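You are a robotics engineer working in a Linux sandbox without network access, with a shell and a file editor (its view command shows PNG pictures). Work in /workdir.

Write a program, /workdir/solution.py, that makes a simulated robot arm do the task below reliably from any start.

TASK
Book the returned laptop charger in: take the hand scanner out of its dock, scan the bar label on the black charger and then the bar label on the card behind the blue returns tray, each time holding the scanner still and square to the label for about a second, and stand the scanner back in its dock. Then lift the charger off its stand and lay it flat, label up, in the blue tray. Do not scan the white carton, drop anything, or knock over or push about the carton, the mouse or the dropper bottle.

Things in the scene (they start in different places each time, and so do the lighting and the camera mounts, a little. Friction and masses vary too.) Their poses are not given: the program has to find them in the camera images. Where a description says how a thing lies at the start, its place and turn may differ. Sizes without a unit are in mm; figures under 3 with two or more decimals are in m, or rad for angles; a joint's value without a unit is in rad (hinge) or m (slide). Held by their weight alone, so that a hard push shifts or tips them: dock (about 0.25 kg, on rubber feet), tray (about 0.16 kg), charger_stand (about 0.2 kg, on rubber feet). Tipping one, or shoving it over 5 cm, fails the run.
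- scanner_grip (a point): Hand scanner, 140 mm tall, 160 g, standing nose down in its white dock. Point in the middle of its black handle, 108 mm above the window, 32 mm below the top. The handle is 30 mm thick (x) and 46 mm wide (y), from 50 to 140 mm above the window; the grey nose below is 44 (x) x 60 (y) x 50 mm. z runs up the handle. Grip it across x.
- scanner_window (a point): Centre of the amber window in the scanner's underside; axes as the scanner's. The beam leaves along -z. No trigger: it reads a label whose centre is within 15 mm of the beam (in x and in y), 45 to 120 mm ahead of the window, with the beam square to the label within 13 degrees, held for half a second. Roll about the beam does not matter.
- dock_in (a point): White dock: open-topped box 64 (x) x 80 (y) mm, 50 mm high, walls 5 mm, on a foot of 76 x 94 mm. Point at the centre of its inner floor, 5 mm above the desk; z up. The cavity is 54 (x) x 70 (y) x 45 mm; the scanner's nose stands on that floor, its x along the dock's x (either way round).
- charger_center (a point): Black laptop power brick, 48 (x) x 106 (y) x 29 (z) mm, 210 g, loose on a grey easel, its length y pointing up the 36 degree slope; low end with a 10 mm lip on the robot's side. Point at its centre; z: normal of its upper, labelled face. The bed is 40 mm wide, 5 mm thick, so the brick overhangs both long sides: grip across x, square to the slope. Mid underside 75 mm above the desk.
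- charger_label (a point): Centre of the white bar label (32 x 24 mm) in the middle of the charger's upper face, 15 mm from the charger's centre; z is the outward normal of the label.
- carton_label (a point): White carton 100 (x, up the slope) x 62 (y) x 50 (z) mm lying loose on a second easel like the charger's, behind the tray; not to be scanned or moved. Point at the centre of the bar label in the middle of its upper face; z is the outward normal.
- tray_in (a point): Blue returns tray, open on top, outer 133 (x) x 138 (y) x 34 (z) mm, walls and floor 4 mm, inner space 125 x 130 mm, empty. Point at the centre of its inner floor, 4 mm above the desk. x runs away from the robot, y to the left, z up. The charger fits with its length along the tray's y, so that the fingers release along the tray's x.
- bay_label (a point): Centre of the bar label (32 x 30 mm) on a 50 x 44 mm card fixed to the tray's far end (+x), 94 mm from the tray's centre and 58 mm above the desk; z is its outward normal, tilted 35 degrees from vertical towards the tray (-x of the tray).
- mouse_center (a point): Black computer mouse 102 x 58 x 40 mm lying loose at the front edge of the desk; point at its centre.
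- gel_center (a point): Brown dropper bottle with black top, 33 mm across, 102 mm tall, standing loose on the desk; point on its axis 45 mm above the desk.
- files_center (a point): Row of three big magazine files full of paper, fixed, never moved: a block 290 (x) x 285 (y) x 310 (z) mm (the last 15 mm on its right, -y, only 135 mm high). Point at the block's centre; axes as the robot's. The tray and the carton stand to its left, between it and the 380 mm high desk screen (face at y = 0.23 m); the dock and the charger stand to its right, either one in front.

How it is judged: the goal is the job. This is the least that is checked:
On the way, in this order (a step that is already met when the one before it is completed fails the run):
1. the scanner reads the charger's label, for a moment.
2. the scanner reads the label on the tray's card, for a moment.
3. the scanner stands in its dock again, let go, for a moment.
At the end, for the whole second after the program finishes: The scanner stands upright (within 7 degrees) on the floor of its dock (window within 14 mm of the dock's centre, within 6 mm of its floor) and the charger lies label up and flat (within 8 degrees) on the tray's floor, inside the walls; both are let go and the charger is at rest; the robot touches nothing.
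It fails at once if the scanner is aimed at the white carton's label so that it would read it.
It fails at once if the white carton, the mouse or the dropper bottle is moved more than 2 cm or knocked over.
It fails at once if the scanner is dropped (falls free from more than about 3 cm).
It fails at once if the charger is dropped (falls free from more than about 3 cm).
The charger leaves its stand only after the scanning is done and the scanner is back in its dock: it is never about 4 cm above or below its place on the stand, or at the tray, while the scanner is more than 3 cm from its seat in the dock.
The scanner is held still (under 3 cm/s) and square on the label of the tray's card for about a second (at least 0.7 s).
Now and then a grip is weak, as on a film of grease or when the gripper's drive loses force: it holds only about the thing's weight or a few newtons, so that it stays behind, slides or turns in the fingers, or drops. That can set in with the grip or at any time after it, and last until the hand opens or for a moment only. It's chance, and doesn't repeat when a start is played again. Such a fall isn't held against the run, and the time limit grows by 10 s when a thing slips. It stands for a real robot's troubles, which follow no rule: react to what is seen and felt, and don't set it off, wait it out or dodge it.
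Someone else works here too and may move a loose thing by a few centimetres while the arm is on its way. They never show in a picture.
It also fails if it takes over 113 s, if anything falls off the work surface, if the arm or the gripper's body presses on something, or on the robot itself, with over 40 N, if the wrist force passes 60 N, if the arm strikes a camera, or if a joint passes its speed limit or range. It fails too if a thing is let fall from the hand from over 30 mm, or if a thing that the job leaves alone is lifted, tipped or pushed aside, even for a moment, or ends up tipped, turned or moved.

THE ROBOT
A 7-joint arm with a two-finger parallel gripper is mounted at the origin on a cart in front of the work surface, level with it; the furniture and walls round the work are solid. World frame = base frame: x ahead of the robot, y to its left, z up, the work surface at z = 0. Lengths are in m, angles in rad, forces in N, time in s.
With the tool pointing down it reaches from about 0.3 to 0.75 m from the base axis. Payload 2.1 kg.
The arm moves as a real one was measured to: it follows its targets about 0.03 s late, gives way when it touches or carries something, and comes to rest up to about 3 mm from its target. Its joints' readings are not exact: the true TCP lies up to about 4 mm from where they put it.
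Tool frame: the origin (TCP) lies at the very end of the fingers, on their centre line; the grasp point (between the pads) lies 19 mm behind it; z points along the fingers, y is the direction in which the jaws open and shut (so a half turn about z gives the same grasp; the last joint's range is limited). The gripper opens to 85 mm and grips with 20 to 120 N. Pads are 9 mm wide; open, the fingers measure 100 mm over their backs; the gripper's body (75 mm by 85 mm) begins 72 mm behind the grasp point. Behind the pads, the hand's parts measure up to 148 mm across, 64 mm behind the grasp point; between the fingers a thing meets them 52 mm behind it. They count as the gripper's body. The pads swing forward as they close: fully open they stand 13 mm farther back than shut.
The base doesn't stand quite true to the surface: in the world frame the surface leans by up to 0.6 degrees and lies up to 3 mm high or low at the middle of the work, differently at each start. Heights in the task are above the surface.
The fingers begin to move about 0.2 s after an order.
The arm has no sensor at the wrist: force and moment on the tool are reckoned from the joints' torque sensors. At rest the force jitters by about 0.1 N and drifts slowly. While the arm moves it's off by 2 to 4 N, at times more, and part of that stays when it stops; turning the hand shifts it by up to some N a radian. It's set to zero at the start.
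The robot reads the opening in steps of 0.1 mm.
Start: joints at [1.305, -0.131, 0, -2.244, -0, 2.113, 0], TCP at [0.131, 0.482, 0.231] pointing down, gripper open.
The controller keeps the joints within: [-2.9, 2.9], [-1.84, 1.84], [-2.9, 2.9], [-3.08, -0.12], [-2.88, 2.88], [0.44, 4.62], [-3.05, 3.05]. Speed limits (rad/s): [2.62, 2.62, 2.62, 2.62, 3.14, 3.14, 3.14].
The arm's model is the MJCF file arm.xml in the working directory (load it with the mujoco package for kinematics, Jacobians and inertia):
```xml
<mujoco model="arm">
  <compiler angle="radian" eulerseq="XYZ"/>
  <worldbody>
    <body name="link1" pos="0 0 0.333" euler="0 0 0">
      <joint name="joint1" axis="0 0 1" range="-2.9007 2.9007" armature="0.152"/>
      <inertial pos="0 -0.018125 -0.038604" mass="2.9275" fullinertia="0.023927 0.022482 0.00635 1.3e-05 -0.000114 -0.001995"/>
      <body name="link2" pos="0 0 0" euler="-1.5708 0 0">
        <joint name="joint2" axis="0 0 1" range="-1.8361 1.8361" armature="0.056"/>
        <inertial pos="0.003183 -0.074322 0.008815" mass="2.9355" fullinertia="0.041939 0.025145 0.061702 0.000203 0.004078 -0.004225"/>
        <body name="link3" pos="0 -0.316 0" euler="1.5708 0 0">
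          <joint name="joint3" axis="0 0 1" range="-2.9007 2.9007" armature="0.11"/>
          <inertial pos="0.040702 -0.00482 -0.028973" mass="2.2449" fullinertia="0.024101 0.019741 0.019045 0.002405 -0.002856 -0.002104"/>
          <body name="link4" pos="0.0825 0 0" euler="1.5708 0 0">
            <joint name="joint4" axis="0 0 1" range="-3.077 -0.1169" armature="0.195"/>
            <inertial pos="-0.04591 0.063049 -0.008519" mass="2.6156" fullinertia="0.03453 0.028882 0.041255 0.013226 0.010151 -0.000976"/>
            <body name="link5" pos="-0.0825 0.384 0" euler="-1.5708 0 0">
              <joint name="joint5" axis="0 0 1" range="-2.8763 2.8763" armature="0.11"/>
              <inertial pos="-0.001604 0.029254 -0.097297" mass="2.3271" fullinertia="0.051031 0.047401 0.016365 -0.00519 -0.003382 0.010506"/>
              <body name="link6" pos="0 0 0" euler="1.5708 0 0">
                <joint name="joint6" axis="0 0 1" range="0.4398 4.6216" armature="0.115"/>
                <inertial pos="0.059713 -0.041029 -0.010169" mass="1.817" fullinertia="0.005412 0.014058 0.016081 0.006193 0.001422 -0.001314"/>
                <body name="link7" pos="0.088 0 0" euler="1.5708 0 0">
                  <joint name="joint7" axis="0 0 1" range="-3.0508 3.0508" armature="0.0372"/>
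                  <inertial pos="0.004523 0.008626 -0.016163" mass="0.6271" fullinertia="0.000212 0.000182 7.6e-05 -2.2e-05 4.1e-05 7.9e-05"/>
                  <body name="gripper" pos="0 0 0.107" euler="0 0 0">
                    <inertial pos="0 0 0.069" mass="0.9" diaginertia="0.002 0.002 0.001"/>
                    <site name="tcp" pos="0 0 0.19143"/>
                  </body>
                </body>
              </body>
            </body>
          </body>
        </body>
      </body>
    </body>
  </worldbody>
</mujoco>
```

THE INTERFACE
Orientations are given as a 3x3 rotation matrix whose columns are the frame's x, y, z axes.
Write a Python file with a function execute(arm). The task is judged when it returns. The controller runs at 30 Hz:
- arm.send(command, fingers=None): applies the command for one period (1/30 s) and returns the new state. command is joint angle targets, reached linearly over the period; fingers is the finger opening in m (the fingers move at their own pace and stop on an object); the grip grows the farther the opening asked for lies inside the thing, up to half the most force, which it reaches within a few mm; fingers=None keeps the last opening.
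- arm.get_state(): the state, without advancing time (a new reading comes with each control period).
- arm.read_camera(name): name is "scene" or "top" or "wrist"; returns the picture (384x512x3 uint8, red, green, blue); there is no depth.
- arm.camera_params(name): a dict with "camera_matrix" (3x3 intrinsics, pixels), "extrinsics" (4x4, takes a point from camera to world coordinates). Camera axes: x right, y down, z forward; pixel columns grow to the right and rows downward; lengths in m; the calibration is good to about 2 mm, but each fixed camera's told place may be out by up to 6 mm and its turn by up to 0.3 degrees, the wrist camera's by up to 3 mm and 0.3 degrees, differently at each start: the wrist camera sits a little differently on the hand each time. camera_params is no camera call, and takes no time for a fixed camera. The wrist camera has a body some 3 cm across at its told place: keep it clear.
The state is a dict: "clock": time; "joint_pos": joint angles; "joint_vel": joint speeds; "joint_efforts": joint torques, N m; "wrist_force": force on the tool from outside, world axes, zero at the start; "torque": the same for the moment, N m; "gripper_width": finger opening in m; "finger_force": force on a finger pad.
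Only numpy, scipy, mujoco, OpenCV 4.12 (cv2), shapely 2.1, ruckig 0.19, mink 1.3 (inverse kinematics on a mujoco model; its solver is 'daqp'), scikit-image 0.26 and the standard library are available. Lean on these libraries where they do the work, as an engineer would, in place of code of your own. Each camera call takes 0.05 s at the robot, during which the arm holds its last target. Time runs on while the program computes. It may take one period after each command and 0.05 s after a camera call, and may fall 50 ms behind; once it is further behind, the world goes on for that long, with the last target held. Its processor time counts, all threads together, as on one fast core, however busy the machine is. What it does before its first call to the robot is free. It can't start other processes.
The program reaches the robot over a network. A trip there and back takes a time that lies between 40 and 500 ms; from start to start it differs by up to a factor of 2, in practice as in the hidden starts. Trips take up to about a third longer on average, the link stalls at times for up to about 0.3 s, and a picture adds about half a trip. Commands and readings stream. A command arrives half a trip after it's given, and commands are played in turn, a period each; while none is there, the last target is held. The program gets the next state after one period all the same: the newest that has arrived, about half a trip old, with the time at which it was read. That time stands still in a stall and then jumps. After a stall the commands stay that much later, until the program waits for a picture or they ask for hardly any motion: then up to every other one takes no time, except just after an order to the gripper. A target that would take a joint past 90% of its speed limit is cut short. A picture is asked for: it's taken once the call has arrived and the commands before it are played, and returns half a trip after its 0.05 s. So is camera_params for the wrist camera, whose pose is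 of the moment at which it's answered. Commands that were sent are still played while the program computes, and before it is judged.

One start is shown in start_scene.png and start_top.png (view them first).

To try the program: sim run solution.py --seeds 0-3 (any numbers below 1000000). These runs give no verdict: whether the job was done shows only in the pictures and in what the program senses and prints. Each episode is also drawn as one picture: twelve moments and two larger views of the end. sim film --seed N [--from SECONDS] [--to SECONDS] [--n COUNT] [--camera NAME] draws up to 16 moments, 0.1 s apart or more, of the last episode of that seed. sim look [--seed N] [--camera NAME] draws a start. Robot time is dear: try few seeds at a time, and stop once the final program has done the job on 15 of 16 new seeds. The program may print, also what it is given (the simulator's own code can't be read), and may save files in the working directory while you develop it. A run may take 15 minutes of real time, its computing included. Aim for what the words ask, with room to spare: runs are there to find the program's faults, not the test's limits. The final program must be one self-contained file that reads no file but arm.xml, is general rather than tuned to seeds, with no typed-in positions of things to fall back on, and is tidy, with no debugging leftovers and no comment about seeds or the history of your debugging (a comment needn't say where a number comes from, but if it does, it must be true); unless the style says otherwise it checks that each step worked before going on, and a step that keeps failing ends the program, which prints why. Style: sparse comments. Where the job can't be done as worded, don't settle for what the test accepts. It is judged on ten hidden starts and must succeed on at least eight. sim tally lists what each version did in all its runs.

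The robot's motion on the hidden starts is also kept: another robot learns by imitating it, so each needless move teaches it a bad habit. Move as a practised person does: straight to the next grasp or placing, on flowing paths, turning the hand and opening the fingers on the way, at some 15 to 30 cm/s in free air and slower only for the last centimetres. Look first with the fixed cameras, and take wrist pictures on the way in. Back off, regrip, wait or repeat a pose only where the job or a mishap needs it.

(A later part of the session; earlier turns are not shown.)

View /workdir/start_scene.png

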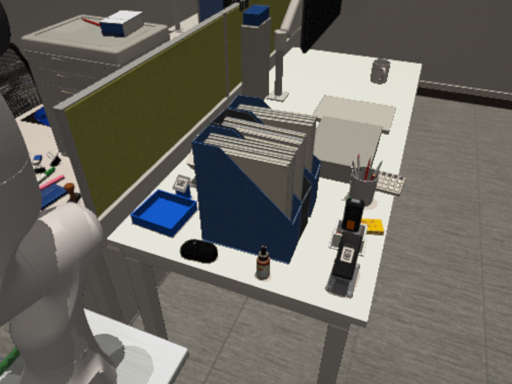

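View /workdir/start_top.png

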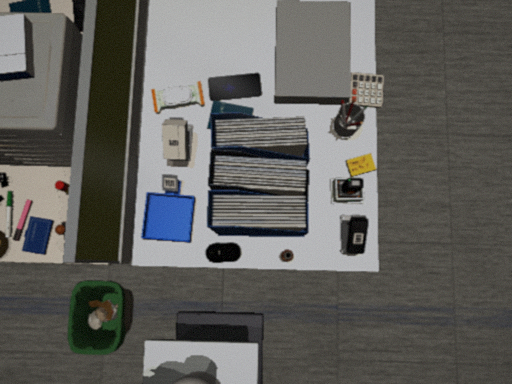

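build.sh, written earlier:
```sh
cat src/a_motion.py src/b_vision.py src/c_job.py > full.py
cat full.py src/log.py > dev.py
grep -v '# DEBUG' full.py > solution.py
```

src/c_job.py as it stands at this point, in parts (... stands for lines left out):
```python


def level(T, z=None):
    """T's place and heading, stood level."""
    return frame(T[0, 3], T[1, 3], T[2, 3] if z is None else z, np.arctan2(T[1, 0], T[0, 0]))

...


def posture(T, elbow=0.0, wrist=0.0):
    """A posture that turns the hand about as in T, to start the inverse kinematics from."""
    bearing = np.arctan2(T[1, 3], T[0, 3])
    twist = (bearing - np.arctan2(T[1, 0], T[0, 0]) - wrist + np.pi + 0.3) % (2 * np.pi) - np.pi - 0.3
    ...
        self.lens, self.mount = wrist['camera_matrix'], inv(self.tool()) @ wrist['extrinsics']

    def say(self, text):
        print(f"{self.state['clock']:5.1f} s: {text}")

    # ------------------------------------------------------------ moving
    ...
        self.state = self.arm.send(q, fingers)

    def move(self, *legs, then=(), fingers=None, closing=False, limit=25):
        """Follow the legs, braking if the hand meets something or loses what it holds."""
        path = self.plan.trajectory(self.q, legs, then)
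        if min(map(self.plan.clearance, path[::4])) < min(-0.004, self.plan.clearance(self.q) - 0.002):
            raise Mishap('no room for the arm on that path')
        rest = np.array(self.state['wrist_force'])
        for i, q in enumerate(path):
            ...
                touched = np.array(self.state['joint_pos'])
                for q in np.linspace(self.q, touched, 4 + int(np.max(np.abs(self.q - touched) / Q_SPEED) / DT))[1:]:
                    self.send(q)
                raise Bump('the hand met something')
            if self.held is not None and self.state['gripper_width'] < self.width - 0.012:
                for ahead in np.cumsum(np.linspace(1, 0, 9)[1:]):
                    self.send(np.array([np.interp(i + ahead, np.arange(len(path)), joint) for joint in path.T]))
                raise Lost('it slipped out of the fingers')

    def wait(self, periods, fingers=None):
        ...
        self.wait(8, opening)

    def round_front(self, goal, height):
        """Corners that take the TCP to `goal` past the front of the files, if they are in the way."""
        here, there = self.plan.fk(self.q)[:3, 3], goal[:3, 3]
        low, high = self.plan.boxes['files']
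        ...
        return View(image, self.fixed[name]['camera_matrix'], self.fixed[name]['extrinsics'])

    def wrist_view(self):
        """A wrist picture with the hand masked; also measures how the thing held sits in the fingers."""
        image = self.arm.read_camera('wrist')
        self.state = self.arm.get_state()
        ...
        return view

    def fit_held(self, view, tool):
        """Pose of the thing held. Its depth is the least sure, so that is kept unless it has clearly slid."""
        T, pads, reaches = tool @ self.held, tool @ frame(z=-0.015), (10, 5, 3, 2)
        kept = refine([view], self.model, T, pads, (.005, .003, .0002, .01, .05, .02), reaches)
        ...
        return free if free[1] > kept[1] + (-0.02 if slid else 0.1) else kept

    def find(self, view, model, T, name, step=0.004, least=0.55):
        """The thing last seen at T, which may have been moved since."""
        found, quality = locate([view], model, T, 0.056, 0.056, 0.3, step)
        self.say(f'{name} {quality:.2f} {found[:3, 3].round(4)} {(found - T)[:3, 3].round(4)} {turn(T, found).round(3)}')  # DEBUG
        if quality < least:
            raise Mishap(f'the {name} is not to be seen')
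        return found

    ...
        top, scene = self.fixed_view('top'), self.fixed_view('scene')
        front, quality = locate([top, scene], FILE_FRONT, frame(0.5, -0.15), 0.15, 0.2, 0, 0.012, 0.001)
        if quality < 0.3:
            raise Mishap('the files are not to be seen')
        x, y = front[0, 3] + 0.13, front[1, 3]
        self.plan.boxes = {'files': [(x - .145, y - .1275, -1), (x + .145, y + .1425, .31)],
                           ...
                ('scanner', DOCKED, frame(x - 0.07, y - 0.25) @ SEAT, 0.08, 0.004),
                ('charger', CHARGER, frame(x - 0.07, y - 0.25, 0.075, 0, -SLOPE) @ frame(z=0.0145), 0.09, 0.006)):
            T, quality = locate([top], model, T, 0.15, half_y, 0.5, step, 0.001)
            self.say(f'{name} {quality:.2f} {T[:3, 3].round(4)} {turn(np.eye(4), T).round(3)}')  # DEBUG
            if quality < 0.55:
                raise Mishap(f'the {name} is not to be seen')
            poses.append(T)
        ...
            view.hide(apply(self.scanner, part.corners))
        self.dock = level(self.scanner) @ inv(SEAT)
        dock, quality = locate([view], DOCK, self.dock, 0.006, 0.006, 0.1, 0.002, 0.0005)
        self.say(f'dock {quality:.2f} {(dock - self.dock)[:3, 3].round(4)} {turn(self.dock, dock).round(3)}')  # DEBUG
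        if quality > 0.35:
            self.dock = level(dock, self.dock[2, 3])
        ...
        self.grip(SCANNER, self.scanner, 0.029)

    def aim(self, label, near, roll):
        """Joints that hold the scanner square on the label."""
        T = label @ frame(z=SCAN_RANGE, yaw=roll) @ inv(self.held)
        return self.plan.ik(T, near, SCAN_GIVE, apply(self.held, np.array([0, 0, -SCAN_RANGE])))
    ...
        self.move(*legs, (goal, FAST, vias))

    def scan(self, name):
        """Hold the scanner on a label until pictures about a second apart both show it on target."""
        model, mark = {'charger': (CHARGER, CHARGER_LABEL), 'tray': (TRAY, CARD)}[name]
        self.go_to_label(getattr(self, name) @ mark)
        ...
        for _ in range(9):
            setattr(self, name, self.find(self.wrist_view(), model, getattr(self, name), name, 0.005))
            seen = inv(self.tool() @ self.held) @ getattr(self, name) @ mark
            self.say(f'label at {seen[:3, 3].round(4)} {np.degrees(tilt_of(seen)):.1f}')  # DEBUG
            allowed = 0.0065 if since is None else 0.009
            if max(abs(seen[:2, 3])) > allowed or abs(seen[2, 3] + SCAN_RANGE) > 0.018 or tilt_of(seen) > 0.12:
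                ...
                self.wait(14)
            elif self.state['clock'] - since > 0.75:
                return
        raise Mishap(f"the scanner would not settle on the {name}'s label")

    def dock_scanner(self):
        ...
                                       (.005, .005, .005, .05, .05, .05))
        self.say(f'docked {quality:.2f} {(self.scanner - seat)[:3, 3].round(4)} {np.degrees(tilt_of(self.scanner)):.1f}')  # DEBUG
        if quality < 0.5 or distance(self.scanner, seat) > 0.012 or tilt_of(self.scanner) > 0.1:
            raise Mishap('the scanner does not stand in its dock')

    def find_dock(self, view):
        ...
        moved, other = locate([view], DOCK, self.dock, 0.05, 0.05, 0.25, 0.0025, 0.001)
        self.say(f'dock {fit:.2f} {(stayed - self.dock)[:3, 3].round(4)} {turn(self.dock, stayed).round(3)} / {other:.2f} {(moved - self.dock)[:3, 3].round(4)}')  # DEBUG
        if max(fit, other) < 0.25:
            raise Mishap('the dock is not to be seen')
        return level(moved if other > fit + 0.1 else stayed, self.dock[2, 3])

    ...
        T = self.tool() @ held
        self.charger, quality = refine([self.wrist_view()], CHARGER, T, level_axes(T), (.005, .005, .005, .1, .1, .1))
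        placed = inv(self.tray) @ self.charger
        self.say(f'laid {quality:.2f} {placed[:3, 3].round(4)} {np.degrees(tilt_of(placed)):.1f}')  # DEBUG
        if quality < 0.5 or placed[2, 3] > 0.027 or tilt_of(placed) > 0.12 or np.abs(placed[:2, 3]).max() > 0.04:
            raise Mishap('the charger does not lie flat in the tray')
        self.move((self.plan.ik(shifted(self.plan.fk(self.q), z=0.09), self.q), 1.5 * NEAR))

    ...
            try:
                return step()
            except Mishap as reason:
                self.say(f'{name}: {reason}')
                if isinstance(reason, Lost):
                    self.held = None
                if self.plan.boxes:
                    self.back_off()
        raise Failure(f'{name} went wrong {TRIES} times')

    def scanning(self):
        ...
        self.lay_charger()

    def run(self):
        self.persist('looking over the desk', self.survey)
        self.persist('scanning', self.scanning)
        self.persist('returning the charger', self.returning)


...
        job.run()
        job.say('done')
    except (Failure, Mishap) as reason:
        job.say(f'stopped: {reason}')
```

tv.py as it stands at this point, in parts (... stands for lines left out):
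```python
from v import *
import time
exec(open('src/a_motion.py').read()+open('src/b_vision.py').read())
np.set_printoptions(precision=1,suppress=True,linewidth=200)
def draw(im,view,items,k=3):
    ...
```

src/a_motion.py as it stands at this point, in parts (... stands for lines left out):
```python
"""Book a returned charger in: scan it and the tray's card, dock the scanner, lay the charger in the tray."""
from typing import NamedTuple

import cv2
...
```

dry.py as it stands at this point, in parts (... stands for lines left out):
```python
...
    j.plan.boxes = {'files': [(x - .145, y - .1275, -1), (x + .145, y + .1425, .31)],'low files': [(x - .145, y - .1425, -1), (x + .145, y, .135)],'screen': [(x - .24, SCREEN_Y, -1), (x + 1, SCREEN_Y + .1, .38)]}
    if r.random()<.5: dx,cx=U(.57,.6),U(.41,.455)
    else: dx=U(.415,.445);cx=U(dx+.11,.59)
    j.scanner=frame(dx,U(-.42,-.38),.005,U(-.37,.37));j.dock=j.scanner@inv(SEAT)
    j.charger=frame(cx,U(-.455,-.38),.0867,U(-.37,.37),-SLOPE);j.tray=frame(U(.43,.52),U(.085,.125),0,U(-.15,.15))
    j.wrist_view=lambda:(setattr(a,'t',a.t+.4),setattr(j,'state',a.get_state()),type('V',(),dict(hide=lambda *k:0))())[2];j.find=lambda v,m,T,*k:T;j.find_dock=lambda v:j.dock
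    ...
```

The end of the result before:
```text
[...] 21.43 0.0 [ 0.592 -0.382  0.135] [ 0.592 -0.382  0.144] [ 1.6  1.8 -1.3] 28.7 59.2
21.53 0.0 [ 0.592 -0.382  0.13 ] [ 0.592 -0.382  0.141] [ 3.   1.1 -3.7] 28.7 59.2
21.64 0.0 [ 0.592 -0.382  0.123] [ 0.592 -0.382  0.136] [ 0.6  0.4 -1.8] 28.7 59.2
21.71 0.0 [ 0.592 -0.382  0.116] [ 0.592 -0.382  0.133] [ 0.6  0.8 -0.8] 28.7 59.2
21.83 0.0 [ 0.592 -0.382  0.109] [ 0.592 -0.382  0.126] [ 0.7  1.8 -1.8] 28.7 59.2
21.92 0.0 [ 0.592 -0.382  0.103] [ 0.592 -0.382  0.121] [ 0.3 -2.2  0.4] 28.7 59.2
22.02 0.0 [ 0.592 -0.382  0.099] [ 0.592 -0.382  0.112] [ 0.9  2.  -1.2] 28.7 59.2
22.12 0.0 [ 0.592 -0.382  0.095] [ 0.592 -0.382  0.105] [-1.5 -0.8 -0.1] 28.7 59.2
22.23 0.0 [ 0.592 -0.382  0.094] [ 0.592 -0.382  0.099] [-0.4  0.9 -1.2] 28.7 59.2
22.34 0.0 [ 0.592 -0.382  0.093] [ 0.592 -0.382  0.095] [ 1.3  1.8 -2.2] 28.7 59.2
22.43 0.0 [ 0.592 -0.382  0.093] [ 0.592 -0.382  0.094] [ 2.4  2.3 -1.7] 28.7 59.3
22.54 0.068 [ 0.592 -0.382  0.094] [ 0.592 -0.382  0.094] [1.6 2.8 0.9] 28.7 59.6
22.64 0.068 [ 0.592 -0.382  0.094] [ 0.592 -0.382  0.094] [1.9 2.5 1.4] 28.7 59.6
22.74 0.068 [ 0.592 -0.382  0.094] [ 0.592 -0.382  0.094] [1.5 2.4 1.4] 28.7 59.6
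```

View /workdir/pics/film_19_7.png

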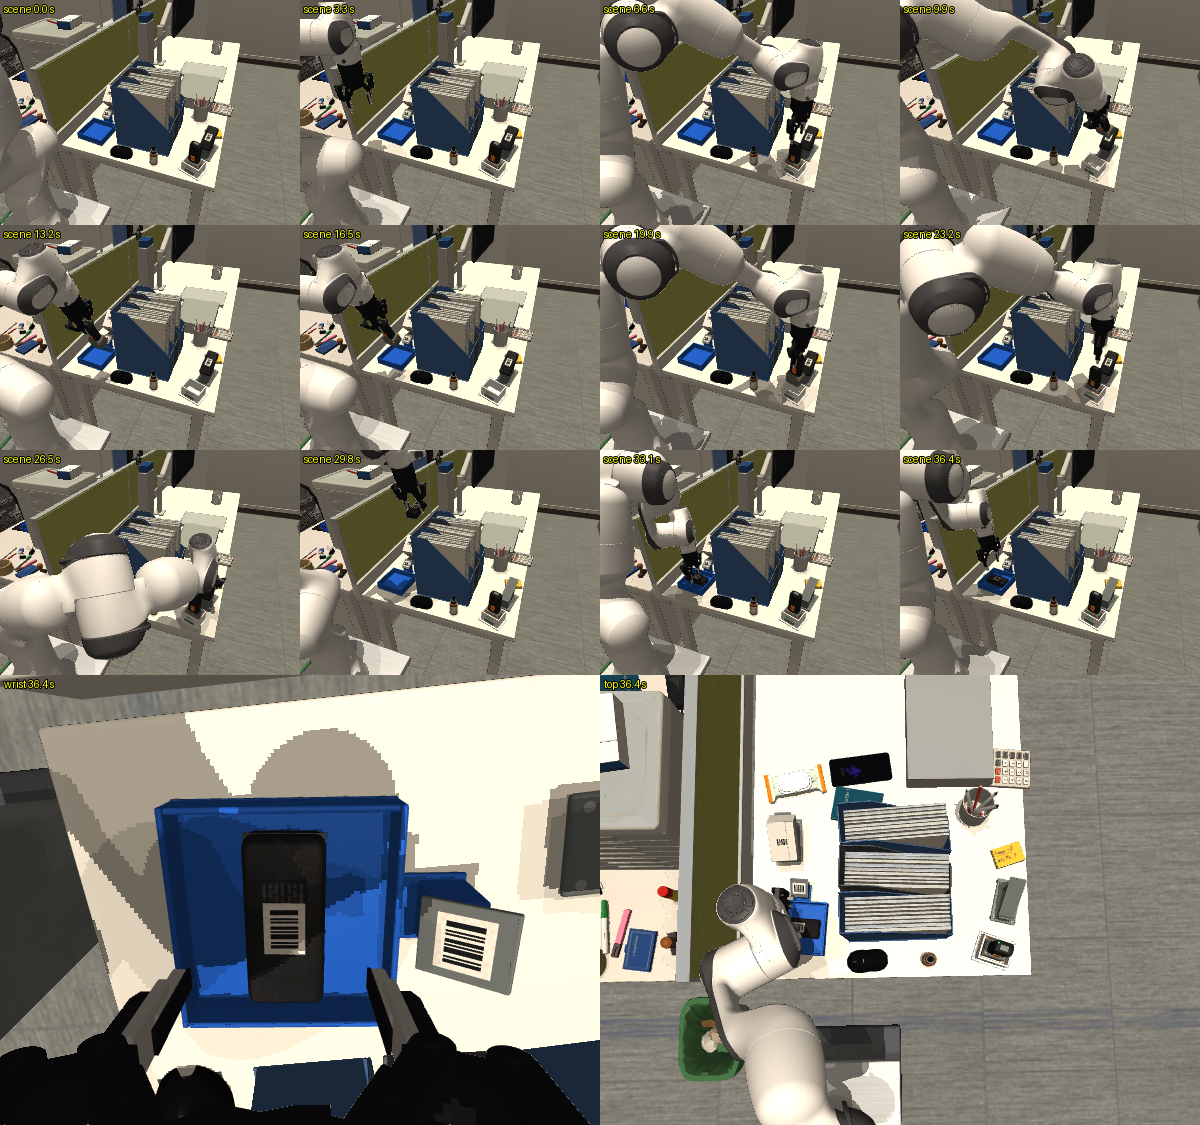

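```bash
cd /workdir; cat > src/c_job.py <<'E'


# ---------------------------------------------------------------- the job

SCREEN_Y = 0.23
DOWN = frame(roll=np.pi)
HALF_TURN = frame(yaw=np.pi)
SCANNER_GRIP = frame(z=0.089, yaw=np.pi / 2) @ DOWN
CHARGER_GRIP = frame(z=-0.0075) @ DOWN
CHARGER_LABEL = frame(z=0.015)
SCAN_RANGE = 0.08
PAST_BOTTLE, OVER_FILES = 0.185, 0.39
TRIES = 4


class Bump(Mishap):
    """The hand met something."""


class Lost(Mishap):
    """The thing held is gone."""


def level(T, z=None):
    """T's place and heading, stood level."""
    return frame(T[0, 3], T[1, 3], T[2, 3] if z is None else z, np.arctan2(T[1, 0], T[0, 0]))


def distance(A, B):
    return norm(A[:3, 3] - B[:3, 3])


def posture(T, elbow=0.0, wrist=0.0):
    """A posture that turns the hand about as in T, to start the inverse kinematics from."""
    bearing = np.arctan2(T[1, 3], T[0, 3])
    twist = (bearing - np.arctan2(T[1, 0], T[0, 0]) - wrist + np.pi + 0.3) % (2 * np.pi) - np.pi - 0.3
    return np.array([bearing - elbow, 0.2, elbow, -2.3, wrist, 2.5 + 0.5 * tilt_of(T @ DOWN), max(twist, -2.9)])


class Job:
    def __init__(self, arm):
        self.arm, self.plan = arm, Planner()
        self.state = arm.get_state()
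        self.q = np.array(self.state['joint_pos'])
        self.fixed = {name: arm.camera_params(name) for name in ('top', 'scene')}
        wrist = arm.camera_params('wrist')
        self.lens, self.mount = wrist['camera_matrix'], inv(self.tool()) @ wrist['extrinsics']
        self.held = None
        self.unscanned = ['charger', 'tray']
        self.trued = self.fallen = False

    def say(self, text):
        print(f"{self.state['clock']:5.1f} s: {text}")

    # ------------------------------------------------------------ moving

    def tool(self):
        return self.plan.fk(self.state['joint_pos'])

    def target(self):
        return self.plan.fk(self.q)

    def send(self, q, fingers=None):
        self.q = q
        self.state = self.arm.send(q, fingers)

    def wait(self, periods, fingers=None):
        for _ in range(periods):
            self.send(self.q, fingers)

    def move(self, *legs, then=(), fingers=None, closing=False, limit=25):
        """Follow the legs, braking if the hand meets something or loses what it holds."""
        path = self.plan.trajectory(self.q, legs, then)
        if min(map(self.plan.clearance, path[::4])) < min(-0.004, self.plan.clearance(self.q) - 0.004):
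            raise Mishap('no room for the arm on that path')
        rest = np.array(self.state['wrist_force'])
        for i, q in enumerate(path):
            self.send(q, 0.0 if closing and i >= len(path) - 6 else fingers)
            if norm(self.state['wrist_force'] - rest) > limit:
                touched = np.array(self.state['joint_pos'])
                for q in np.linspace(self.q, touched, 4 + int(np.max(np.abs(self.q - touched) / Q_SPEED) / DT))[1:]:
                    self.send(q)
                raise Bump('the hand met something')
            if self.held is not None and self.state['gripper_width'] < self.width - 0.014:
                for ahead in np.cumsum(np.linspace(1, 0, 9)[1:]):
                    self.send(np.array([np.interp(i + ahead, np.arange(len(path)), joint) for joint in path.T]))
                raise Lost('it slipped out of the fingers')

    def cheapest(self, options, give):
        """Of (pose, posture) options, the joints that are soonest reached with room to spare."""
        costs = []
        for T, near in options:
            with suppress(Mishap):
                q = self.plan.ik(T, near, give)
                cramped = max(0, 0.02 - self.plan.clearance(q))
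                costs.append((0.5 * norm(q - self.q) + 0.4 * abs(q[4]) + 400 * cramped, list(q)))
        if not costs:
            raise Mishap('it is out of reach')
        return np.array(min(costs)[1])

    def files_between(self, A, B):
        low, high = self.plan.boxes['files']
        right, left = sorted([A[1, 3], B[1, 3]])
        return right < high[1] + 0.02 and left > low[1] - 0.02

    def round_files(self, goal, height):
        """Corners that take the TCP to `goal` past the front of the files, if they are in the way."""
        here, (low, high) = self.target(), self.plan.boxes['files']
        if not self.files_between(here, goal):
            return []
        left = high[1] + (0.11 if here[0, 3] > low[0] - 0.15 else 0)
        return [(low[0] - 0.09, np.clip(T[1, 3], low[1] - 0.09, left), height) for T in (here, goal)]

    def over_files(self, start, goal):
        return [(*T[:2, 3], max(T[2, 3], OVER_FILES)) for T in (start, goal)] if self.files_between(start, goal) else []

    def grip(self, model, pose, thickness):
        widths = []
        while len(widths) < 45 and not (len(widths) > 3 and np.ptp(widths[-3:]) < 3e-4
                                        and (self.state['finger_force'] > 30 or widths[-1] < 0.003)):
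            self.wait(1, 0.0)
            widths.append(self.state['gripper_width'])
        if abs(widths[-1] - thickness) > 0.007 or self.state['finger_force'] < 30:
            raise Mishap(f"poor grip ({widths[-1] * 1000:.0f} mm, {self.state['finger_force']:.0f} N)")
        self.model, self.width = model, widths[-1]
        self.hold(inv(self.tool()) @ pose)
        self.as_gripped = self.held

    def hold(self, held):
        self.held = held
        if self.model is SCANNER:
            self.plan.carry(apply(held, np.array([(0, -.01, .02), (0, .01, .02), (0, 0, .06)])), 0.027)
        else:
            self.plan.carry(apply(held, np.array([(-.03, 0, 0), (0, 0, 0), (.03, 0, 0)])), 0.026)

    def let_go(self, opening):
        self.held = None
        self.plan.carry()
        self.wait(8, opening)

    # ------------------------------------------------------------ seeing

    def fixed_view(self, name):
        image = self.arm.read_camera(name)
        self.state = self.arm.get_state()
        return View(image, self.fixed[name]['camera_matrix'], self.fixed[name]['extrinsics'])

    def wrist_view(self):
        """A wrist picture with the hand masked; also measures how the thing held sits in the fingers."""
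        image = self.arm.read_camera('wrist')
        self.state = self.arm.get_state()
        tool = self.tool()
        view = View(image, self.lens, tool @ self.mount)
        hide_hand(view, tool, self.state['gripper_width'])
        if self.held is not None:
            if self.state['gripper_width'] < self.width - 0.014:
                raise Lost('it slipped out of the fingers')
            T, quality = self.fit_held(view, tool)
            self.say(f'in hand {quality:.2f} {(inv(tool) @ T - self.as_gripped)[:3, 3].round(4)} {turn(self.as_gripped, inv(tool) @ T).round(3)}')  # DEBUG
            if quality < 0.4:
                raise Mishap('cannot see how it sits in the fingers')
            self.hold(inv(tool) @ T)
            for part in self.model:
                view.hide(apply(T, part.corners))
        return view

    def fit_held(self, view, tool):
        """Pose of the thing held. Its depth is the least sure, so that is kept unless it has clearly slid."""
        T, pads, reaches = tool @ self.held, tool @ frame(z=-0.015), (10, 5, 3, 2)
        kept = refine([view], self.model, T, pads, (.005, .003, .0002, .01, .05, .02), reaches)
        poses = grid(T, pads, span(.021, .003), (0,), np.arange(-.01, .05, .005), pitch=span(1, .05))
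        free = refine([view], self.model, search([view], self.model, T, poses, .002), pads,
                      (.01, .003, .02, .01, .1, .02), reaches)
        slid = abs((free[0] - T)[:3, 3] @ tool[:3, 2]) > 0.006
        return free if free[1] > kept[1] + (-0.02 if slid else 0.1) else kept

    def find(self, view, model, T, name, step=0.004):
        """The thing last seen at T, which may have been moved since."""
        found, quality = locate([view], model, T, 0.056, 0.056, 0.3, step)
        self.say(f'{name} {quality:.2f} {found[:3, 3].round(4)} {(found - T)[:3, 3].round(4)} {turn(T, found).round(3)}')  # DEBUG
        if quality < 0.55:
            raise Mishap(f'the {name} is not to be seen')
        return found

    def survey(self):
        top, scene = self.fixed_view('top'), self.fixed_view('scene')
        front, quality = locate([top, scene], FILE_FRONT, frame(0.5, -0.15), 0.15, 0.2, 0, 0.012, 0.001)
        self.say(f'files {quality:.2f} {front[:3, 3].round(4)}')  # DEBUG
        if quality < 0.3:
            raise Mishap('the files are not to be seen')
        x, y = front[0, 3] + 0.13, front[1, 3]
        poses = []
        for name, model, T, half_y, step in (
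                ('tray', TRAY, frame(x - 0.1, (y + .1425 + SCREEN_Y) / 2), 0.06, 0.008),
                ('scanner', DOCKED, frame(x - 0.07, y - 0.25) @ SEAT, 0.08, 0.004),
                ('charger', CHARGER, frame(x - 0.07, y - 0.25, 0.075, 0, -SLOPE) @ frame(z=0.0145), 0.09, 0.006)):
            T, quality = locate([top], model, T, 0.15, half_y, 0.5, step, 0.001)
            self.say(f'{name} {quality:.2f} {T[:3, 3].round(4)} {turn(np.eye(4), T).round(3)}')  # DEBUG
            if quality < 0.55:
                raise Mishap(f'the {name} is not to be seen')
            poses.append(T)
        self.tray, self.scanner, self.charger = poses
        self.plan.boxes = {'files': [(x - .145, y - .1275, -1), (x + .145, y + .1425, .31)],
                           'low files': [(x - .145, y - .1425, -1), (x + .145, y, .135)],
                           'screen': [(x - .24, SCREEN_Y, -1), (x + 1, SCREEN_Y + .1, .38)]}

    # ------------------------------------------------------------ the scanner

    def take_scanner(self):
        for _ in range(3):
            above = shifted(level(self.scanner) @ SCANNER_GRIP, z=0.095)
            vias = self.round_files(above, 0.28)
            self.move((self.plan.ik(above, posture(above)), FAST if vias else NEAR, vias), fingers=0.068)
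            before = self.scanner
            try:
                self.scanner = self.find(self.wrist_view(), DOCKED, before, 'scanner', 0.003)
            except Mishap:
                if self.fallen:
                    raise Failure('the scanner has fallen outside its dock, and cannot be stood up again')
                raise
            if not self.trued and distance(before, self.scanner) < 0.014:
                # So small a difference is the top camera's error, which the other things largely share.
                error = (self.scanner - before)[:2, 3]
                self.charger, self.tray = shifted(self.charger, *error), shifted(self.tray, *error / 2)
            self.trued, self.fallen = True, False
            if distance(before, self.scanner) < 0.03:
                break
        self.dock = level(self.scanner) @ inv(SEAT)
        self.q_dock = self.plan.ik(level(self.scanner) @ SCANNER_GRIP, self.q, (.0008, .0008, .0008, .005, .04, .005))
        over, nearly = (self.plan.ik(shifted(self.plan.fk(self.q_dock), z=z), self.q_dock) for z in (0.065, 0.012))
        self.move((over, NEAR), (nearly, NEAR), (self.q_dock, 1.5 * SLOW), closing=True, limit=15)
        self.grip(SCANNER, self.scanner, 0.029)

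    def aim(self, label, near, roll=0.0):
        """Joints that hold the scanner square on the label."""
        T = label @ frame(z=SCAN_RANGE, yaw=roll) @ inv(self.held)
        return self.plan.ik(T, near, (.001, .001, .008, .05, .05, .35), apply(self.held, np.array([0, 0, -SCAN_RANGE])))

    def go_to_label(self, label):
        goal = self.aim(label, posture(label @ SCANNER_GRIP))
        T, here, legs = self.plan.fk(goal), self.target(), []
        vias = self.round_files(T, PAST_BOTTLE + self.held[2, 3])
        if (here @ self.held)[2, 3] < 0.06:
            legs = [(self.plan.ik(shifted(here, z=0.08), self.q), 1.3 * NEAR)]
            vias = [(*here[:2, 3], min(T[2, 3] + 0.25 * distance(here, T), 0.31)), *vias]
        self.move(*legs, (goal, FAST, vias))

    def slipping(self):
        return distance(self.held, self.as_gripped) > 0.015 or self.state['finger_force'] < 20

    def scan(self, name):
        """Hold the scanner on a label until pictures about a second apart both show it on target."""
        model, mark = {'charger': (CHARGER, CHARGER_LABEL), 'tray': (TRAY, CARD)}[name]
        self.go_to_label(getattr(self, name) @ mark)
        since = None
        for _ in range(9):
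            view = self.wrist_view()
            if name == 'charger' and self.slipping():
                self.dock_scanner()
                raise Mishap('the scanner was slipping, so it was put back for a new grip')
            setattr(self, name, self.find(view, model, getattr(self, name), name, 0.005))
            label = getattr(self, name) @ mark
            seen = inv(self.tool() @ self.held) @ label
            self.say(f'label at {seen[:3, 3].round(4)} {np.degrees(tilt_of(seen)):.1f}')  # DEBUG
            allowed = 0.0075 if since is None else 0.0095
            if max(abs(seen[:2, 3])) > allowed or abs(seen[2, 3] + SCAN_RANGE) > 0.018 or tilt_of(seen) > 0.12:
                since = None
                self.move((self.aim(label, self.q, -np.arctan2(seen[1, 0], seen[0, 0])), NEAR))
            elif since is None:
                since = self.state['clock']
                self.wait(14)
            elif self.state['clock'] - since > 0.75:
                return
        raise Mishap(f"the scanner would not settle on the {name}'s label")

    def look_at_dock(self):
        """Find the dock from just above it or, if its faint edges are not where they were, from higher up."""
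        seat = self.dock @ SEAT
        look = shifted(seat, x=-0.015, z=0.09) @ inv(self.held)
        height = PAST_BOTTLE + self.held[2, 3]
        vias = [*self.round_files(look, height), (*look[:2, 3], height)]
        self.move((self.plan.ik(look, self.q_dock, LOOSE), FAST, vias))
        dock, quality = locate([self.wrist_view()], DOCK, self.dock, 0.004, 0.004, 0.06, 0.002, 0.001)
        self.say(f'dock {quality:.2f} {(dock - self.dock)[:3, 3].round(4)} {turn(self.dock, dock).round(3)}')  # DEBUG
        if quality < 0.5 or distance(dock, self.dock) > 0.005:
            self.move((self.plan.ik(shifted(seat, x=-0.045, z=0.17) @ inv(self.held), self.q, LOOSE), FAST, []))
            dock, quality = locate([self.wrist_view()], DOCK, self.dock, 0.05, 0.05, 0.25, 0.0025, 0.001)
            self.say(f'dock {quality:.2f} {(dock - self.dock)[:3, 3].round(4)} {turn(self.dock, dock).round(3)}')  # DEBUG
            if quality < 0.35:
                raise Mishap('the dock is not to be seen')
        self.dock = level(dock, self.dock[2, 3])

    def dock_scanner(self):
        self.look_at_dock()
        seat = self.dock @ SEAT
        goal = self.plan.ik(shifted(seat, z=-0.001) @ inv(self.held), self.q_dock)
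        over, inside, nearly = (self.plan.ik(shifted(self.plan.fk(goal), z=z), goal) for z in (0.06, 0.038, 0.012))
        corner = (self.plan.fk(over)[:3, 3] + self.target()[2, 3] * np.array([0, 0, 1])) * (1, 1, 0.5)
        try:
            self.move((over, NEAR, [corner]), (inside, SLOW), (nearly, 2 * SLOW), (goal, SLOW), limit=10)
        except Bump:
            if (self.tool() @ self.held)[2, 3] > seat[2, 3] + 0.012:
                raise
        held = self.held
        self.let_go(0.068)
        T, quality = refine([self.wrist_view()], DOCKED, self.tool() @ held, level_axes(seat),
                            (.005, .005, .005, .05, .05, .05), (14, 8, 4, 2))
        self.say(f'docked {quality:.2f} {(T - seat)[:3, 3].round(4)} {np.degrees(tilt_of(T)):.1f}')  # DEBUG
        self.scanner = seat
        if quality < 0.45 or distance(T, seat) > 0.012 or tilt_of(T) > 0.1:
            raise Mishap('the scanner does not stand in its dock')

    # ------------------------------------------------------------ the charger

    def in_tray(self):
        T = inv(self.tray) @ self.charger
        self.say(f'in tray {T[:3, 3].round(4)} {np.degrees(tilt_of(T)):.1f}')  # DEBUG
        return T[2, 3] < 0.027 and tilt_of(T) < 0.11 and np.all(np.abs(apply(T, BRICK)[:, :2]) < (0.068, 0.07))

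    def search_desk(self):
        """Clear the top camera's view and look for the charger, label up, on the desk or on the files."""
        low, high = np.array(self.plan.boxes['files'])
        here = self.target()
        aside = shifted(frame(low[0] - 0.14, np.clip(here[1, 3], -0.3, 0.1), OVER_FILES) @ level(here, 0) @ DOWN)
        aside[:3, 3] = low[0] - 0.14, np.clip(here[1, 3], -0.3, 0.1), OVER_FILES
        self.move((self.plan.ik(aside, self.q, LOOSE), FAST, [(*here[:2, 3], max(here[2, 3], 0.3))]))
        top, (x, y, _) = self.fixed_view('top'), (low + high) / 2
        self.charger, quality = max((locate([top], CHARGER, frame(x, y, z), half_x, half_y, np.pi / 2, 0.006, 0.001)
                                     for z, half_x, half_y in ((0.02, 0.23, 0.36), (high[2] + 0.01, 0.15, 0.15))),
                                    key=lambda fit: fit[1])
        self.say(f'fallen {quality:.2f} {self.charger[:3, 3].round(4)}')  # DEBUG
        if quality < 0.6:
            raise Failure('the charger has fallen, and does not lie label up on the desk')
        if not (np.all(self.charger[:2, 3] > low[:2]) and np.all(self.charger[:2, 3] < high[:2])):
            self.charger = level(self.charger, 0.02)
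        else:
            self.charger = level(self.charger, high[2] + 0.01)

    def find_fallen(self, view):
        """The charger, which may lean on something."""
        T = locate([view], CHARGER, self.charger, 0.056, 0.056, 0.4, 0.004)[0]
        for _ in range(2):
            along = T[:3, 3] - view.pose[:3, 3]
            poses = np.concatenate([grid(shifted(T, *along * share), T, span(.004, .004), span(.004, .004),
                                         pitch=span(.45, .15), roll=span(.45, .15)) for share in span(0.16, 0.04)])
            T = search([view], CHARGER, T, poses, 0.002)
        T, quality = refine([view], CHARGER, T, T, (.02, .02, .03, .3, .3, .1), (8, 5, 3, 2))
        self.say(f'fallen {quality:.2f} {T[:3, 3].round(4)} {np.degrees(tilt_of(T)):.1f}')  # DEBUG
        if quality < 0.55:
            raise Mishap('the charger is not to be seen')
        return T

    def take_charger(self):
        """Grip the charger, unless it turns out to lie in the tray already."""
        give = (.014, .0008, .0008, .02, .1, .005)
        x, y = self.scanner[:2, 3]
        self.plan.boxes['scanner'] = standing = [(x - .019, y - .026, 0), (x + .019, y + .026, .145)]
        grips = [self.charger @ flip @ CHARGER_GRIP for flip in (np.eye(4), HALF_TURN)]
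        goal = self.cheapest([(T, posture(T, *bend)) for T in grips for bend in ((0, 1), (-.6, 1.2), (.6, -.8))], give)
        flip = np.eye(4) if self.plan.fk(goal)[:3, 0] @ self.charger[:3, 0] > 0 else HALF_TURN
        for _ in range(3):
            here, look = self.target(), shifted(self.plan.fk(goal) @ frame(z=-0.045), z=0.055)
            legs, vias = [], self.over_files(here, look)
            if norm(here[:2, 3] - (x, y)) < 0.03 and here[2, 3] < 0.16:
                del self.plan.boxes['scanner']
                legs = [(self.plan.ik(shifted(here, z=0.165 - here[2, 3]), self.q), 1.3 * NEAR)]
                vias = [(x, y, 0.22)]
            self.move(*legs, (self.plan.ik(look, goal, LOOSE), FAST, vias), then=[goal], fingers=0.074)
            self.plan.boxes['scanner'] = standing
            view, before = self.wrist_view(), self.charger
            try:
                self.charger = self.find_fallen(view) if self.fallen else self.find(view, CHARGER, before, 'charger')
            except Mishap:
                if not self.fallen:
                    raise
                self.search_desk()
                raise Mishap('the charger has fallen elsewhere')
            if self.fallen:
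                with suppress(Mishap):
                    self.tray = self.find(view, TRAY, self.tray, 'tray', 0.005)
                if self.in_tray():
                    return
            goal = self.plan.ik(self.charger @ flip @ CHARGER_GRIP, goal, give)
            if distance(before, self.charger) < 0.03:
                break
        over, nearly = (self.plan.ik(self.plan.fk(goal) @ frame(z=-z), goal) for z in (0.04, 0.012))
        self.move((over, NEAR), (nearly, NEAR), (goal, 1.5 * SLOW), closing=True, limit=15)
        self.grip(CHARGER, self.charger, 0.046)

    def laying(self):
        """Joints that lay the charger in the tray, whichever way round suits the arm. If it has turned far in
        the fingers, the hand leans only a little and sets its low end down."""
        upright = self.held @ inv(level(DOWN @ self.held, 0)) if False else None
        lean = np.arctan2(self.held[0, 2], -self.held[2, 2])
        options = []
        for yaw in (np.pi / 2, -np.pi / 2):
            T = level(self.tray) @ frame(yaw=yaw) @ inv(self.held)
            T = T @ frame(*self.held[:3, 3], pitch=lean - np.clip(lean, -0.2, 0.2)) @ frame(*-self.held[:3, 3])
            T = shifted(T, z=self.tray[2, 3] + 0.0015 - apply(T @ self.held, BRICK)[:, 2].min())
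            options.append((T, posture(T, 0.7)))
        return self.cheapest(options, (.006, .01, .0008, .02, .02, .05))

    def lay_charger(self):
        here, goal = self.target(), self.laying()
        look, legs = shifted(self.plan.fk(goal), z=0.095), []
        if distance(here @ self.held, self.charger) < 0.01:
            clear = here @ frame(z=-0.02)
            here = shifted(clear, z=0.05)
            legs = [(self.plan.ik(clear, self.q), NEAR), (self.plan.ik(here, self.q, LOOSE), FAST)]
        self.move(*legs, (self.plan.ik(look, goal), FAST, self.over_files(here, look)), then=[goal])
        self.tray = self.find(self.wrist_view(), TRAY, self.tray, 'tray', 0.005)
        goal = self.laying()
        over, nearly = (self.plan.ik(shifted(self.plan.fk(goal), z=z), goal) for z in (0.055, 0.015))
        try:
            self.move((over, NEAR, []), (nearly, 0.8 * NEAR), (goal, SLOW), limit=10)
        except Bump:
            if distance(self.tool(), self.plan.fk(goal)) > 0.015:
                raise
        self.charger, self.fallen = level(self.tool() @ self.held, self.tray[2, 3] + 0.0185), True
        self.let_go(0.072)
        self.charger, quality = refine([self.wrist_view()], CHARGER, self.charger, level_axes(self.charger),
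                                       (.005, .005, .005, .1, .1, .1), (14, 8, 4, 2))
        self.say(f'laid {quality:.2f}')  # DEBUG
        if quality < 0.5 or not self.in_tray():
            raise Mishap('the charger does not lie flat in the tray')
        self.move((self.plan.ik(shifted(self.target(), z=0.09), self.q), 1.5 * NEAR))

    # ------------------------------------------------------------ the whole

    def back_off(self):
        """Draw the hand up from whatever it was working at."""
        if self.held is None:
            self.let_go(0.074)
        here = self.target()
        with suppress(Mishap):
            if here[2, 3] < 0.17:
                out = here @ frame(z=-0.025)
                self.move((self.plan.ik(out, self.q), NEAR), (self.plan.ik(shifted(out, z=0.06), self.q, LOOSE), NEAR),
                          limit=40)

    def persist(self, name, step):
        for _ in range(TRIES):
            try:
                return step()
            except Mishap as reason:
                self.say(f'{name}: {reason}')
                if isinstance(reason, Lost):
                    self.held, self.fallen = None, True
                if self.plan.boxes:
                    self.back_off()
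        raise Failure(f'{name} went wrong {TRIES} times')

    def scanning(self):
        if self.held is None:
            self.take_scanner()
        while self.unscanned:
            self.scan(self.unscanned[0])
            self.unscanned.pop(0)
        self.dock_scanner()

    def returning(self):
        if self.held is None:
            if self.fallen and distance(self.target(), self.charger) > 0.2:
                self.search_desk()
            self.take_charger()
        if self.held is not None:
            self.lay_charger()


def execute(arm):
    cv2.setNumThreads(1)
    job = Job(arm)
    try:
        job.persist('looking over the desk', job.survey)
        job.persist('scanning', job.scanning)
        job.persist('returning the charger', job.returning)
        job.say('done')
    except Failure as reason:
        job.say(f'stopped: {reason}')
E
python - <<'E'
s=open('src/c_job.py').read()
s=s.replace("        upright = self.held @ inv(level(DOWN @ self.held, 0)) if False else None\n","")
s=s.replace('''        aside = shifted(frame(low[0] - 0.14, np.clip(here[1, 3], -0.3, 0.1), OVER_FILES) @ level(here, 0) @ DOWN)
''','''        aside = level(here) @ DOWN
''')
s=s.replace("corner = (self.plan.fk(over)[:3, 3] + self.target()[2, 3] * np.array([0, 0, 1])) * (1, 1, 0.5)","corner = (*self.plan.fk(over)[:2, 3], (self.plan.fk(over) + self.target())[2, 3] / 2)")
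s=s.replace('''        if not (np.all(self.charger[:2, 3] > low[:2]) and np.all(self.charger[:2, 3] < high[:2])):
            self.charger = level(self.charger, 0.02)
        else:
            self.charger = level(self.charger, high[2] + 0.01)
''','''        if np.all((low < self.charger[:3, 3])[:2] & (self.charger[:3, 3] < high)[:2]) != (self.charger[2, 3] > 0.2):
            # Seen at the wrong height: slide it along the camera's line of sight to the right one.
            z = 0.02 if self.charger[2, 3] > 0.2 else high[2] + 0.01
            sight = self.charger[:3, 3] - top.pose[:3, 3]
            self.charger = shifted(self.charger, *sight * (z - self.charger[2, 3]) / sight[2])
''')
open('src/c_job.py','w').write(s)
s=open('src/a_motion.py').read()
open('src/a_motion.py','w').write(s.replace('from typing','from contextlib import suppress\nfrom typing'))
s=open('dry.py').read()
open('dry.py','w').write(s.replace(";j.dock=j.scanner@inv(SEAT)",";j.dock=j.scanner@inv(SEAT)"))
E
sh build.sh; export OMP_NUM_THREADS=1; python dry.py 0 40 | sed 's/np.int64//'
python - <<'E'
exec(open('full.py').read())
class S: pass
for fl in (np.eye(4),HALF_TURN):
  for p in (.6,-.6):
    held=frame(pitch=p)@inv(fl@CHARGER_GRIP)
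    lean = np.arctan2(held[0, 2], -held[2, 2]);T=frame(yaw=np.pi/2)@inv(held)
    T=T@frame(*held[:3,3],pitch=lean-np.clip(lean,-.2,.2))@frame(*-held[:3,3]);print(lean,tilt_of(T@DOWN),tilt_of(T@held))
E
```

```text
0 t31 D [ 0.423 -0.419] 13 C 0.535 gap 0.018 take_c ('files', (13)) other 0.033 dock acc 7.1 lay travel 40.8 cpu 0.6 
1 t31 D [ 0.444 -0.382] -8 C 0.559 gap 0.021 lay ('screen', (12)) other 0.037 dock acc 9.1 lay travel 42.1 cpu 0.6 
2 t33 D [ 0.579 -0.416] 4 C 0.447 gap 0.023 lay ('screen', (12)) other 0.038 dock acc 6.4 lay travel 48.4 cpu 0.5 
3 t33 D [ 0.577 -0.397] -17 C 0.446 gap 0.026 dock ('files', (12)) other 0.036 dock acc 5.4 lay travel 51.0 cpu 0.6 
4 t32 D [ 0.43  -0.417] 5 C 0.589 gap 0.019 lay ('screen', (17)) other 0.066 dock acc 9.4 lay travel 46.1 cpu 0.6 
5 t31 D [ 0.439 -0.409] -19 C 0.570 gap 0.017 lay ('screen', (12)) other 0.046 dock acc 9.1 lay travel 49.4 cpu 0.7 
6 t32 D [ 0.425 -0.405] 21 C 0.555 gap 0.020 scan_t ('files', (27)) other 0.044 dock acc 9.1 lay travel 43.3 cpu 0.6 
7 t33 D [ 0.442 -0.411] -8 C 0.581 gap 0.014 scan_t ('files', (27)) other 0.052 dock acc 5.7 scan_c travel 58.7 cpu 0.8 
8 t33 D [ 0.6   -0.388] 16 C 0.424 gap 0.023 take_s ('files', (17)) other 0.048 scan_c acc 5.3 dock travel 46.7 cpu 0.4 
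9 t31 D [ 0.424 -0.389] 9 C 0.568 gap 0.019 scan_t ('files', (27)) other 0.054 dock acc 6.2 scan_c travel 38.9 cpu 0.6 
10 t32 D [ 0.421 -0.414] 1 C 0.580 gap 0.020 scan_t ('files', (27)) other 0.068 dock acc 7.2 lay travel 40.5 cpu 0.5 
11 t33 D [ 0.585 -0.419] -15 C 0.437 gap 0.014 lay ('screen', (12)) other 0.050 dock acc 9.2 lay travel 48.4 cpu 0.7 
12 t34 D [ 0.598 -0.413] -6 C 0.419 gap 0.029 dock ('files', (12)) other 0.048 scan_c acc 5.4 lay travel 52.2 cpu 0.6 
13 t31 D [ 0.441 -0.41 ] -18 C 0.583 gap 0.018 scan_t ('files', (27)) other 0.058 dock acc 7.3 lay travel 50.0 cpu 0.7 
14 t32 D [ 0.426 -0.386] 6 C 0.574 gap 0.020 scan_t ('files', (27)) other 0.059 dock acc 7.4 lay travel 40.6 cpu 0.5 
15 t32 D [ 0.439 -0.418] 3 C 0.563 gap 0.020 lay ('screen', (17)) other 0.038 dock acc 9.4 lay travel 42.9 cpu 0.6 
16 t32 D [ 0.428 -0.406] 5 C 0.543 gap 0.023 scan_t ('files', (27)) other 0.034 scan_c acc 6.8 lay travel 40.0 cpu 0.5 
17 t32 D [ 0.42  -0.405] -12 C 0.563 gap 0.019 scan_t ('files', (27)) other 0.057 dock acc 7.8 lay travel 45.7 cpu 0.5 
18 t33 D [ 0.592 -0.417] 20 C 0.423 gap 0.020 lay ('screen', (12)) other 0.049 scan_c acc 6.7 lay travel 46.7 cpu 0.5 
19 t33 D [ 0.598 -0.418] -8 C 0.422 gap 0.025 lay ('screen', (12)) other 0.052 scan_c acc 5.1 take_c travel 46.5 cpu 0.5 
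20 t34 D [ 0.584 -0.399] -4 C 0.415 gap 0.025 scan_t ('files', (26)) other 0.051 scan_c acc 6.0 lay travel 47.2 cpu 0.5 
21 t32 D [ 0.433 -0.416] 6 C 0.576 gap 0.016 take_c ('low files', (22)) other 0.056 dock acc 6.5 lay travel 50.8 cpu 0.7 
22 t33 D [ 0.576 -0.394] -2 C 0.414 gap 0.025 dock ('files', (26)) other 0.053 dock acc 4.1 take_c travel 45.5 cpu 0.5 
23 t32 D [ 0.434 -0.415] 7 C 0.550 gap 0.016 scan_t ('files', (27)) other 0.032 dock acc 6.1 take_c travel 49.2 cpu 0.7 
24 t33 D [ 0.582 -0.4  ] 3 C 0.436 gap 0.027 dock ('files', (12)) other 0.049 dock acc 5.3 lay travel 53.2 cpu 0.6 
25 t33 D [ 0.57  -0.405] -21 C 0.420 gap 0.024 scan_t ('files', (26)) other 0.049 scan_c acc 5.0 scan_t travel 50.5 cpu 0.5 
26 t33 D [ 0.577 -0.391] 13 C 0.413 gap 0.014 lay ('screen', (12)) other 0.049 scan_c acc 5.2 lay travel 47.3 cpu 0.6 
27 t32 D [ 0.424 -0.407] 18 C 0.541 gap 0.015 scan_t ('files', (27)) other 0.032 dock acc 6.1 take_c travel 48.3 cpu 0.6 
28 t32 D [ 0.442 -0.419] -19 C 0.581 gap 0.021 scan_t ('files', (27)) other 0.050 dock acc 6.4 lay travel 39.8 cpu 0.5 
29 t33 D [ 0.585 -0.409] -16 C 0.433 gap 0.023 scan_t ('files', (26)) other 0.050 dock acc 4.9 dock travel 46.5 cpu 0.4 
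30 t33 D [ 0.583 -0.396] 12 C 0.414 gap 0.017 lay ('screen', (12)) other 0.050 scan_c acc 9.1 lay travel 46.7 cpu 0.5 
31 t32 D [ 0.417 -0.401] 8 C 0.569 gap 0.019 scan_t ('files', (27)) other 0.074 dock acc 9.4 lay travel 47.6 cpu 0.5 
32 t33 D [ 0.587 -0.407] 8 C 0.427 gap 0.020 lay ('screen', (12)) other 0.051 dock acc 7.7 lay travel 47.9 cpu 0.6 
33 t33 D [ 0.587 -0.41 ] 4 C 0.451 gap 0.026 dock ('files', (26)) other 0.044 take_s acc 4.5 dock travel 48.1 cpu 0.5 
34 t33 D [ 0.596 -0.394] -1 C 0.421 gap 0.023 lay ('files', (23)) other 0.053 scan_c acc 5.9 lay travel 45.0 cpu 0.5 
35 t33 D [ 0.584 -0.382] -17 C 0.452 gap 0.025 lay ('screen', (12)) other 0.046 dock acc 6.4 lay travel 44.1 cpu 0.5 
36 t33 D [ 0.582 -0.404] 8 C 0.450 gap 0.025 scan_t ('files', (26)) other 0.038 take_s acc 3.9 scan_t travel 47.8 cpu 0.5 
37 t32 D [ 0.435 -0.392] -8 C 0.548 gap 0.023 scan_t ('files', (27)) other 0.032 dock acc 6.3 scan_c travel 48.4 cpu 0.6 
38 t33 D [ 0.577 -0.395] 18 C 0.442 gap 0.020 lay ('screen', (12)) other 0.051 scan_c acc 4.9 scan_c travel 47.7 cpu 0.5 
39 t32 D [ 0.431 -0.408] 3 C 0.548 gap 0.017 scan_t ('files', (27)) other 0.032 dock acc 6.2 take_c travel 48.5 cpu 0.7 
-0.6 0.9999999999999998 0.39999999999999997
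0.6 0.9999999999999998 0.39999999999999997
-0.6 0.9999999999999998 0.39999999999999997
0.6 0.9999999999999998 0.39999999999999997
```

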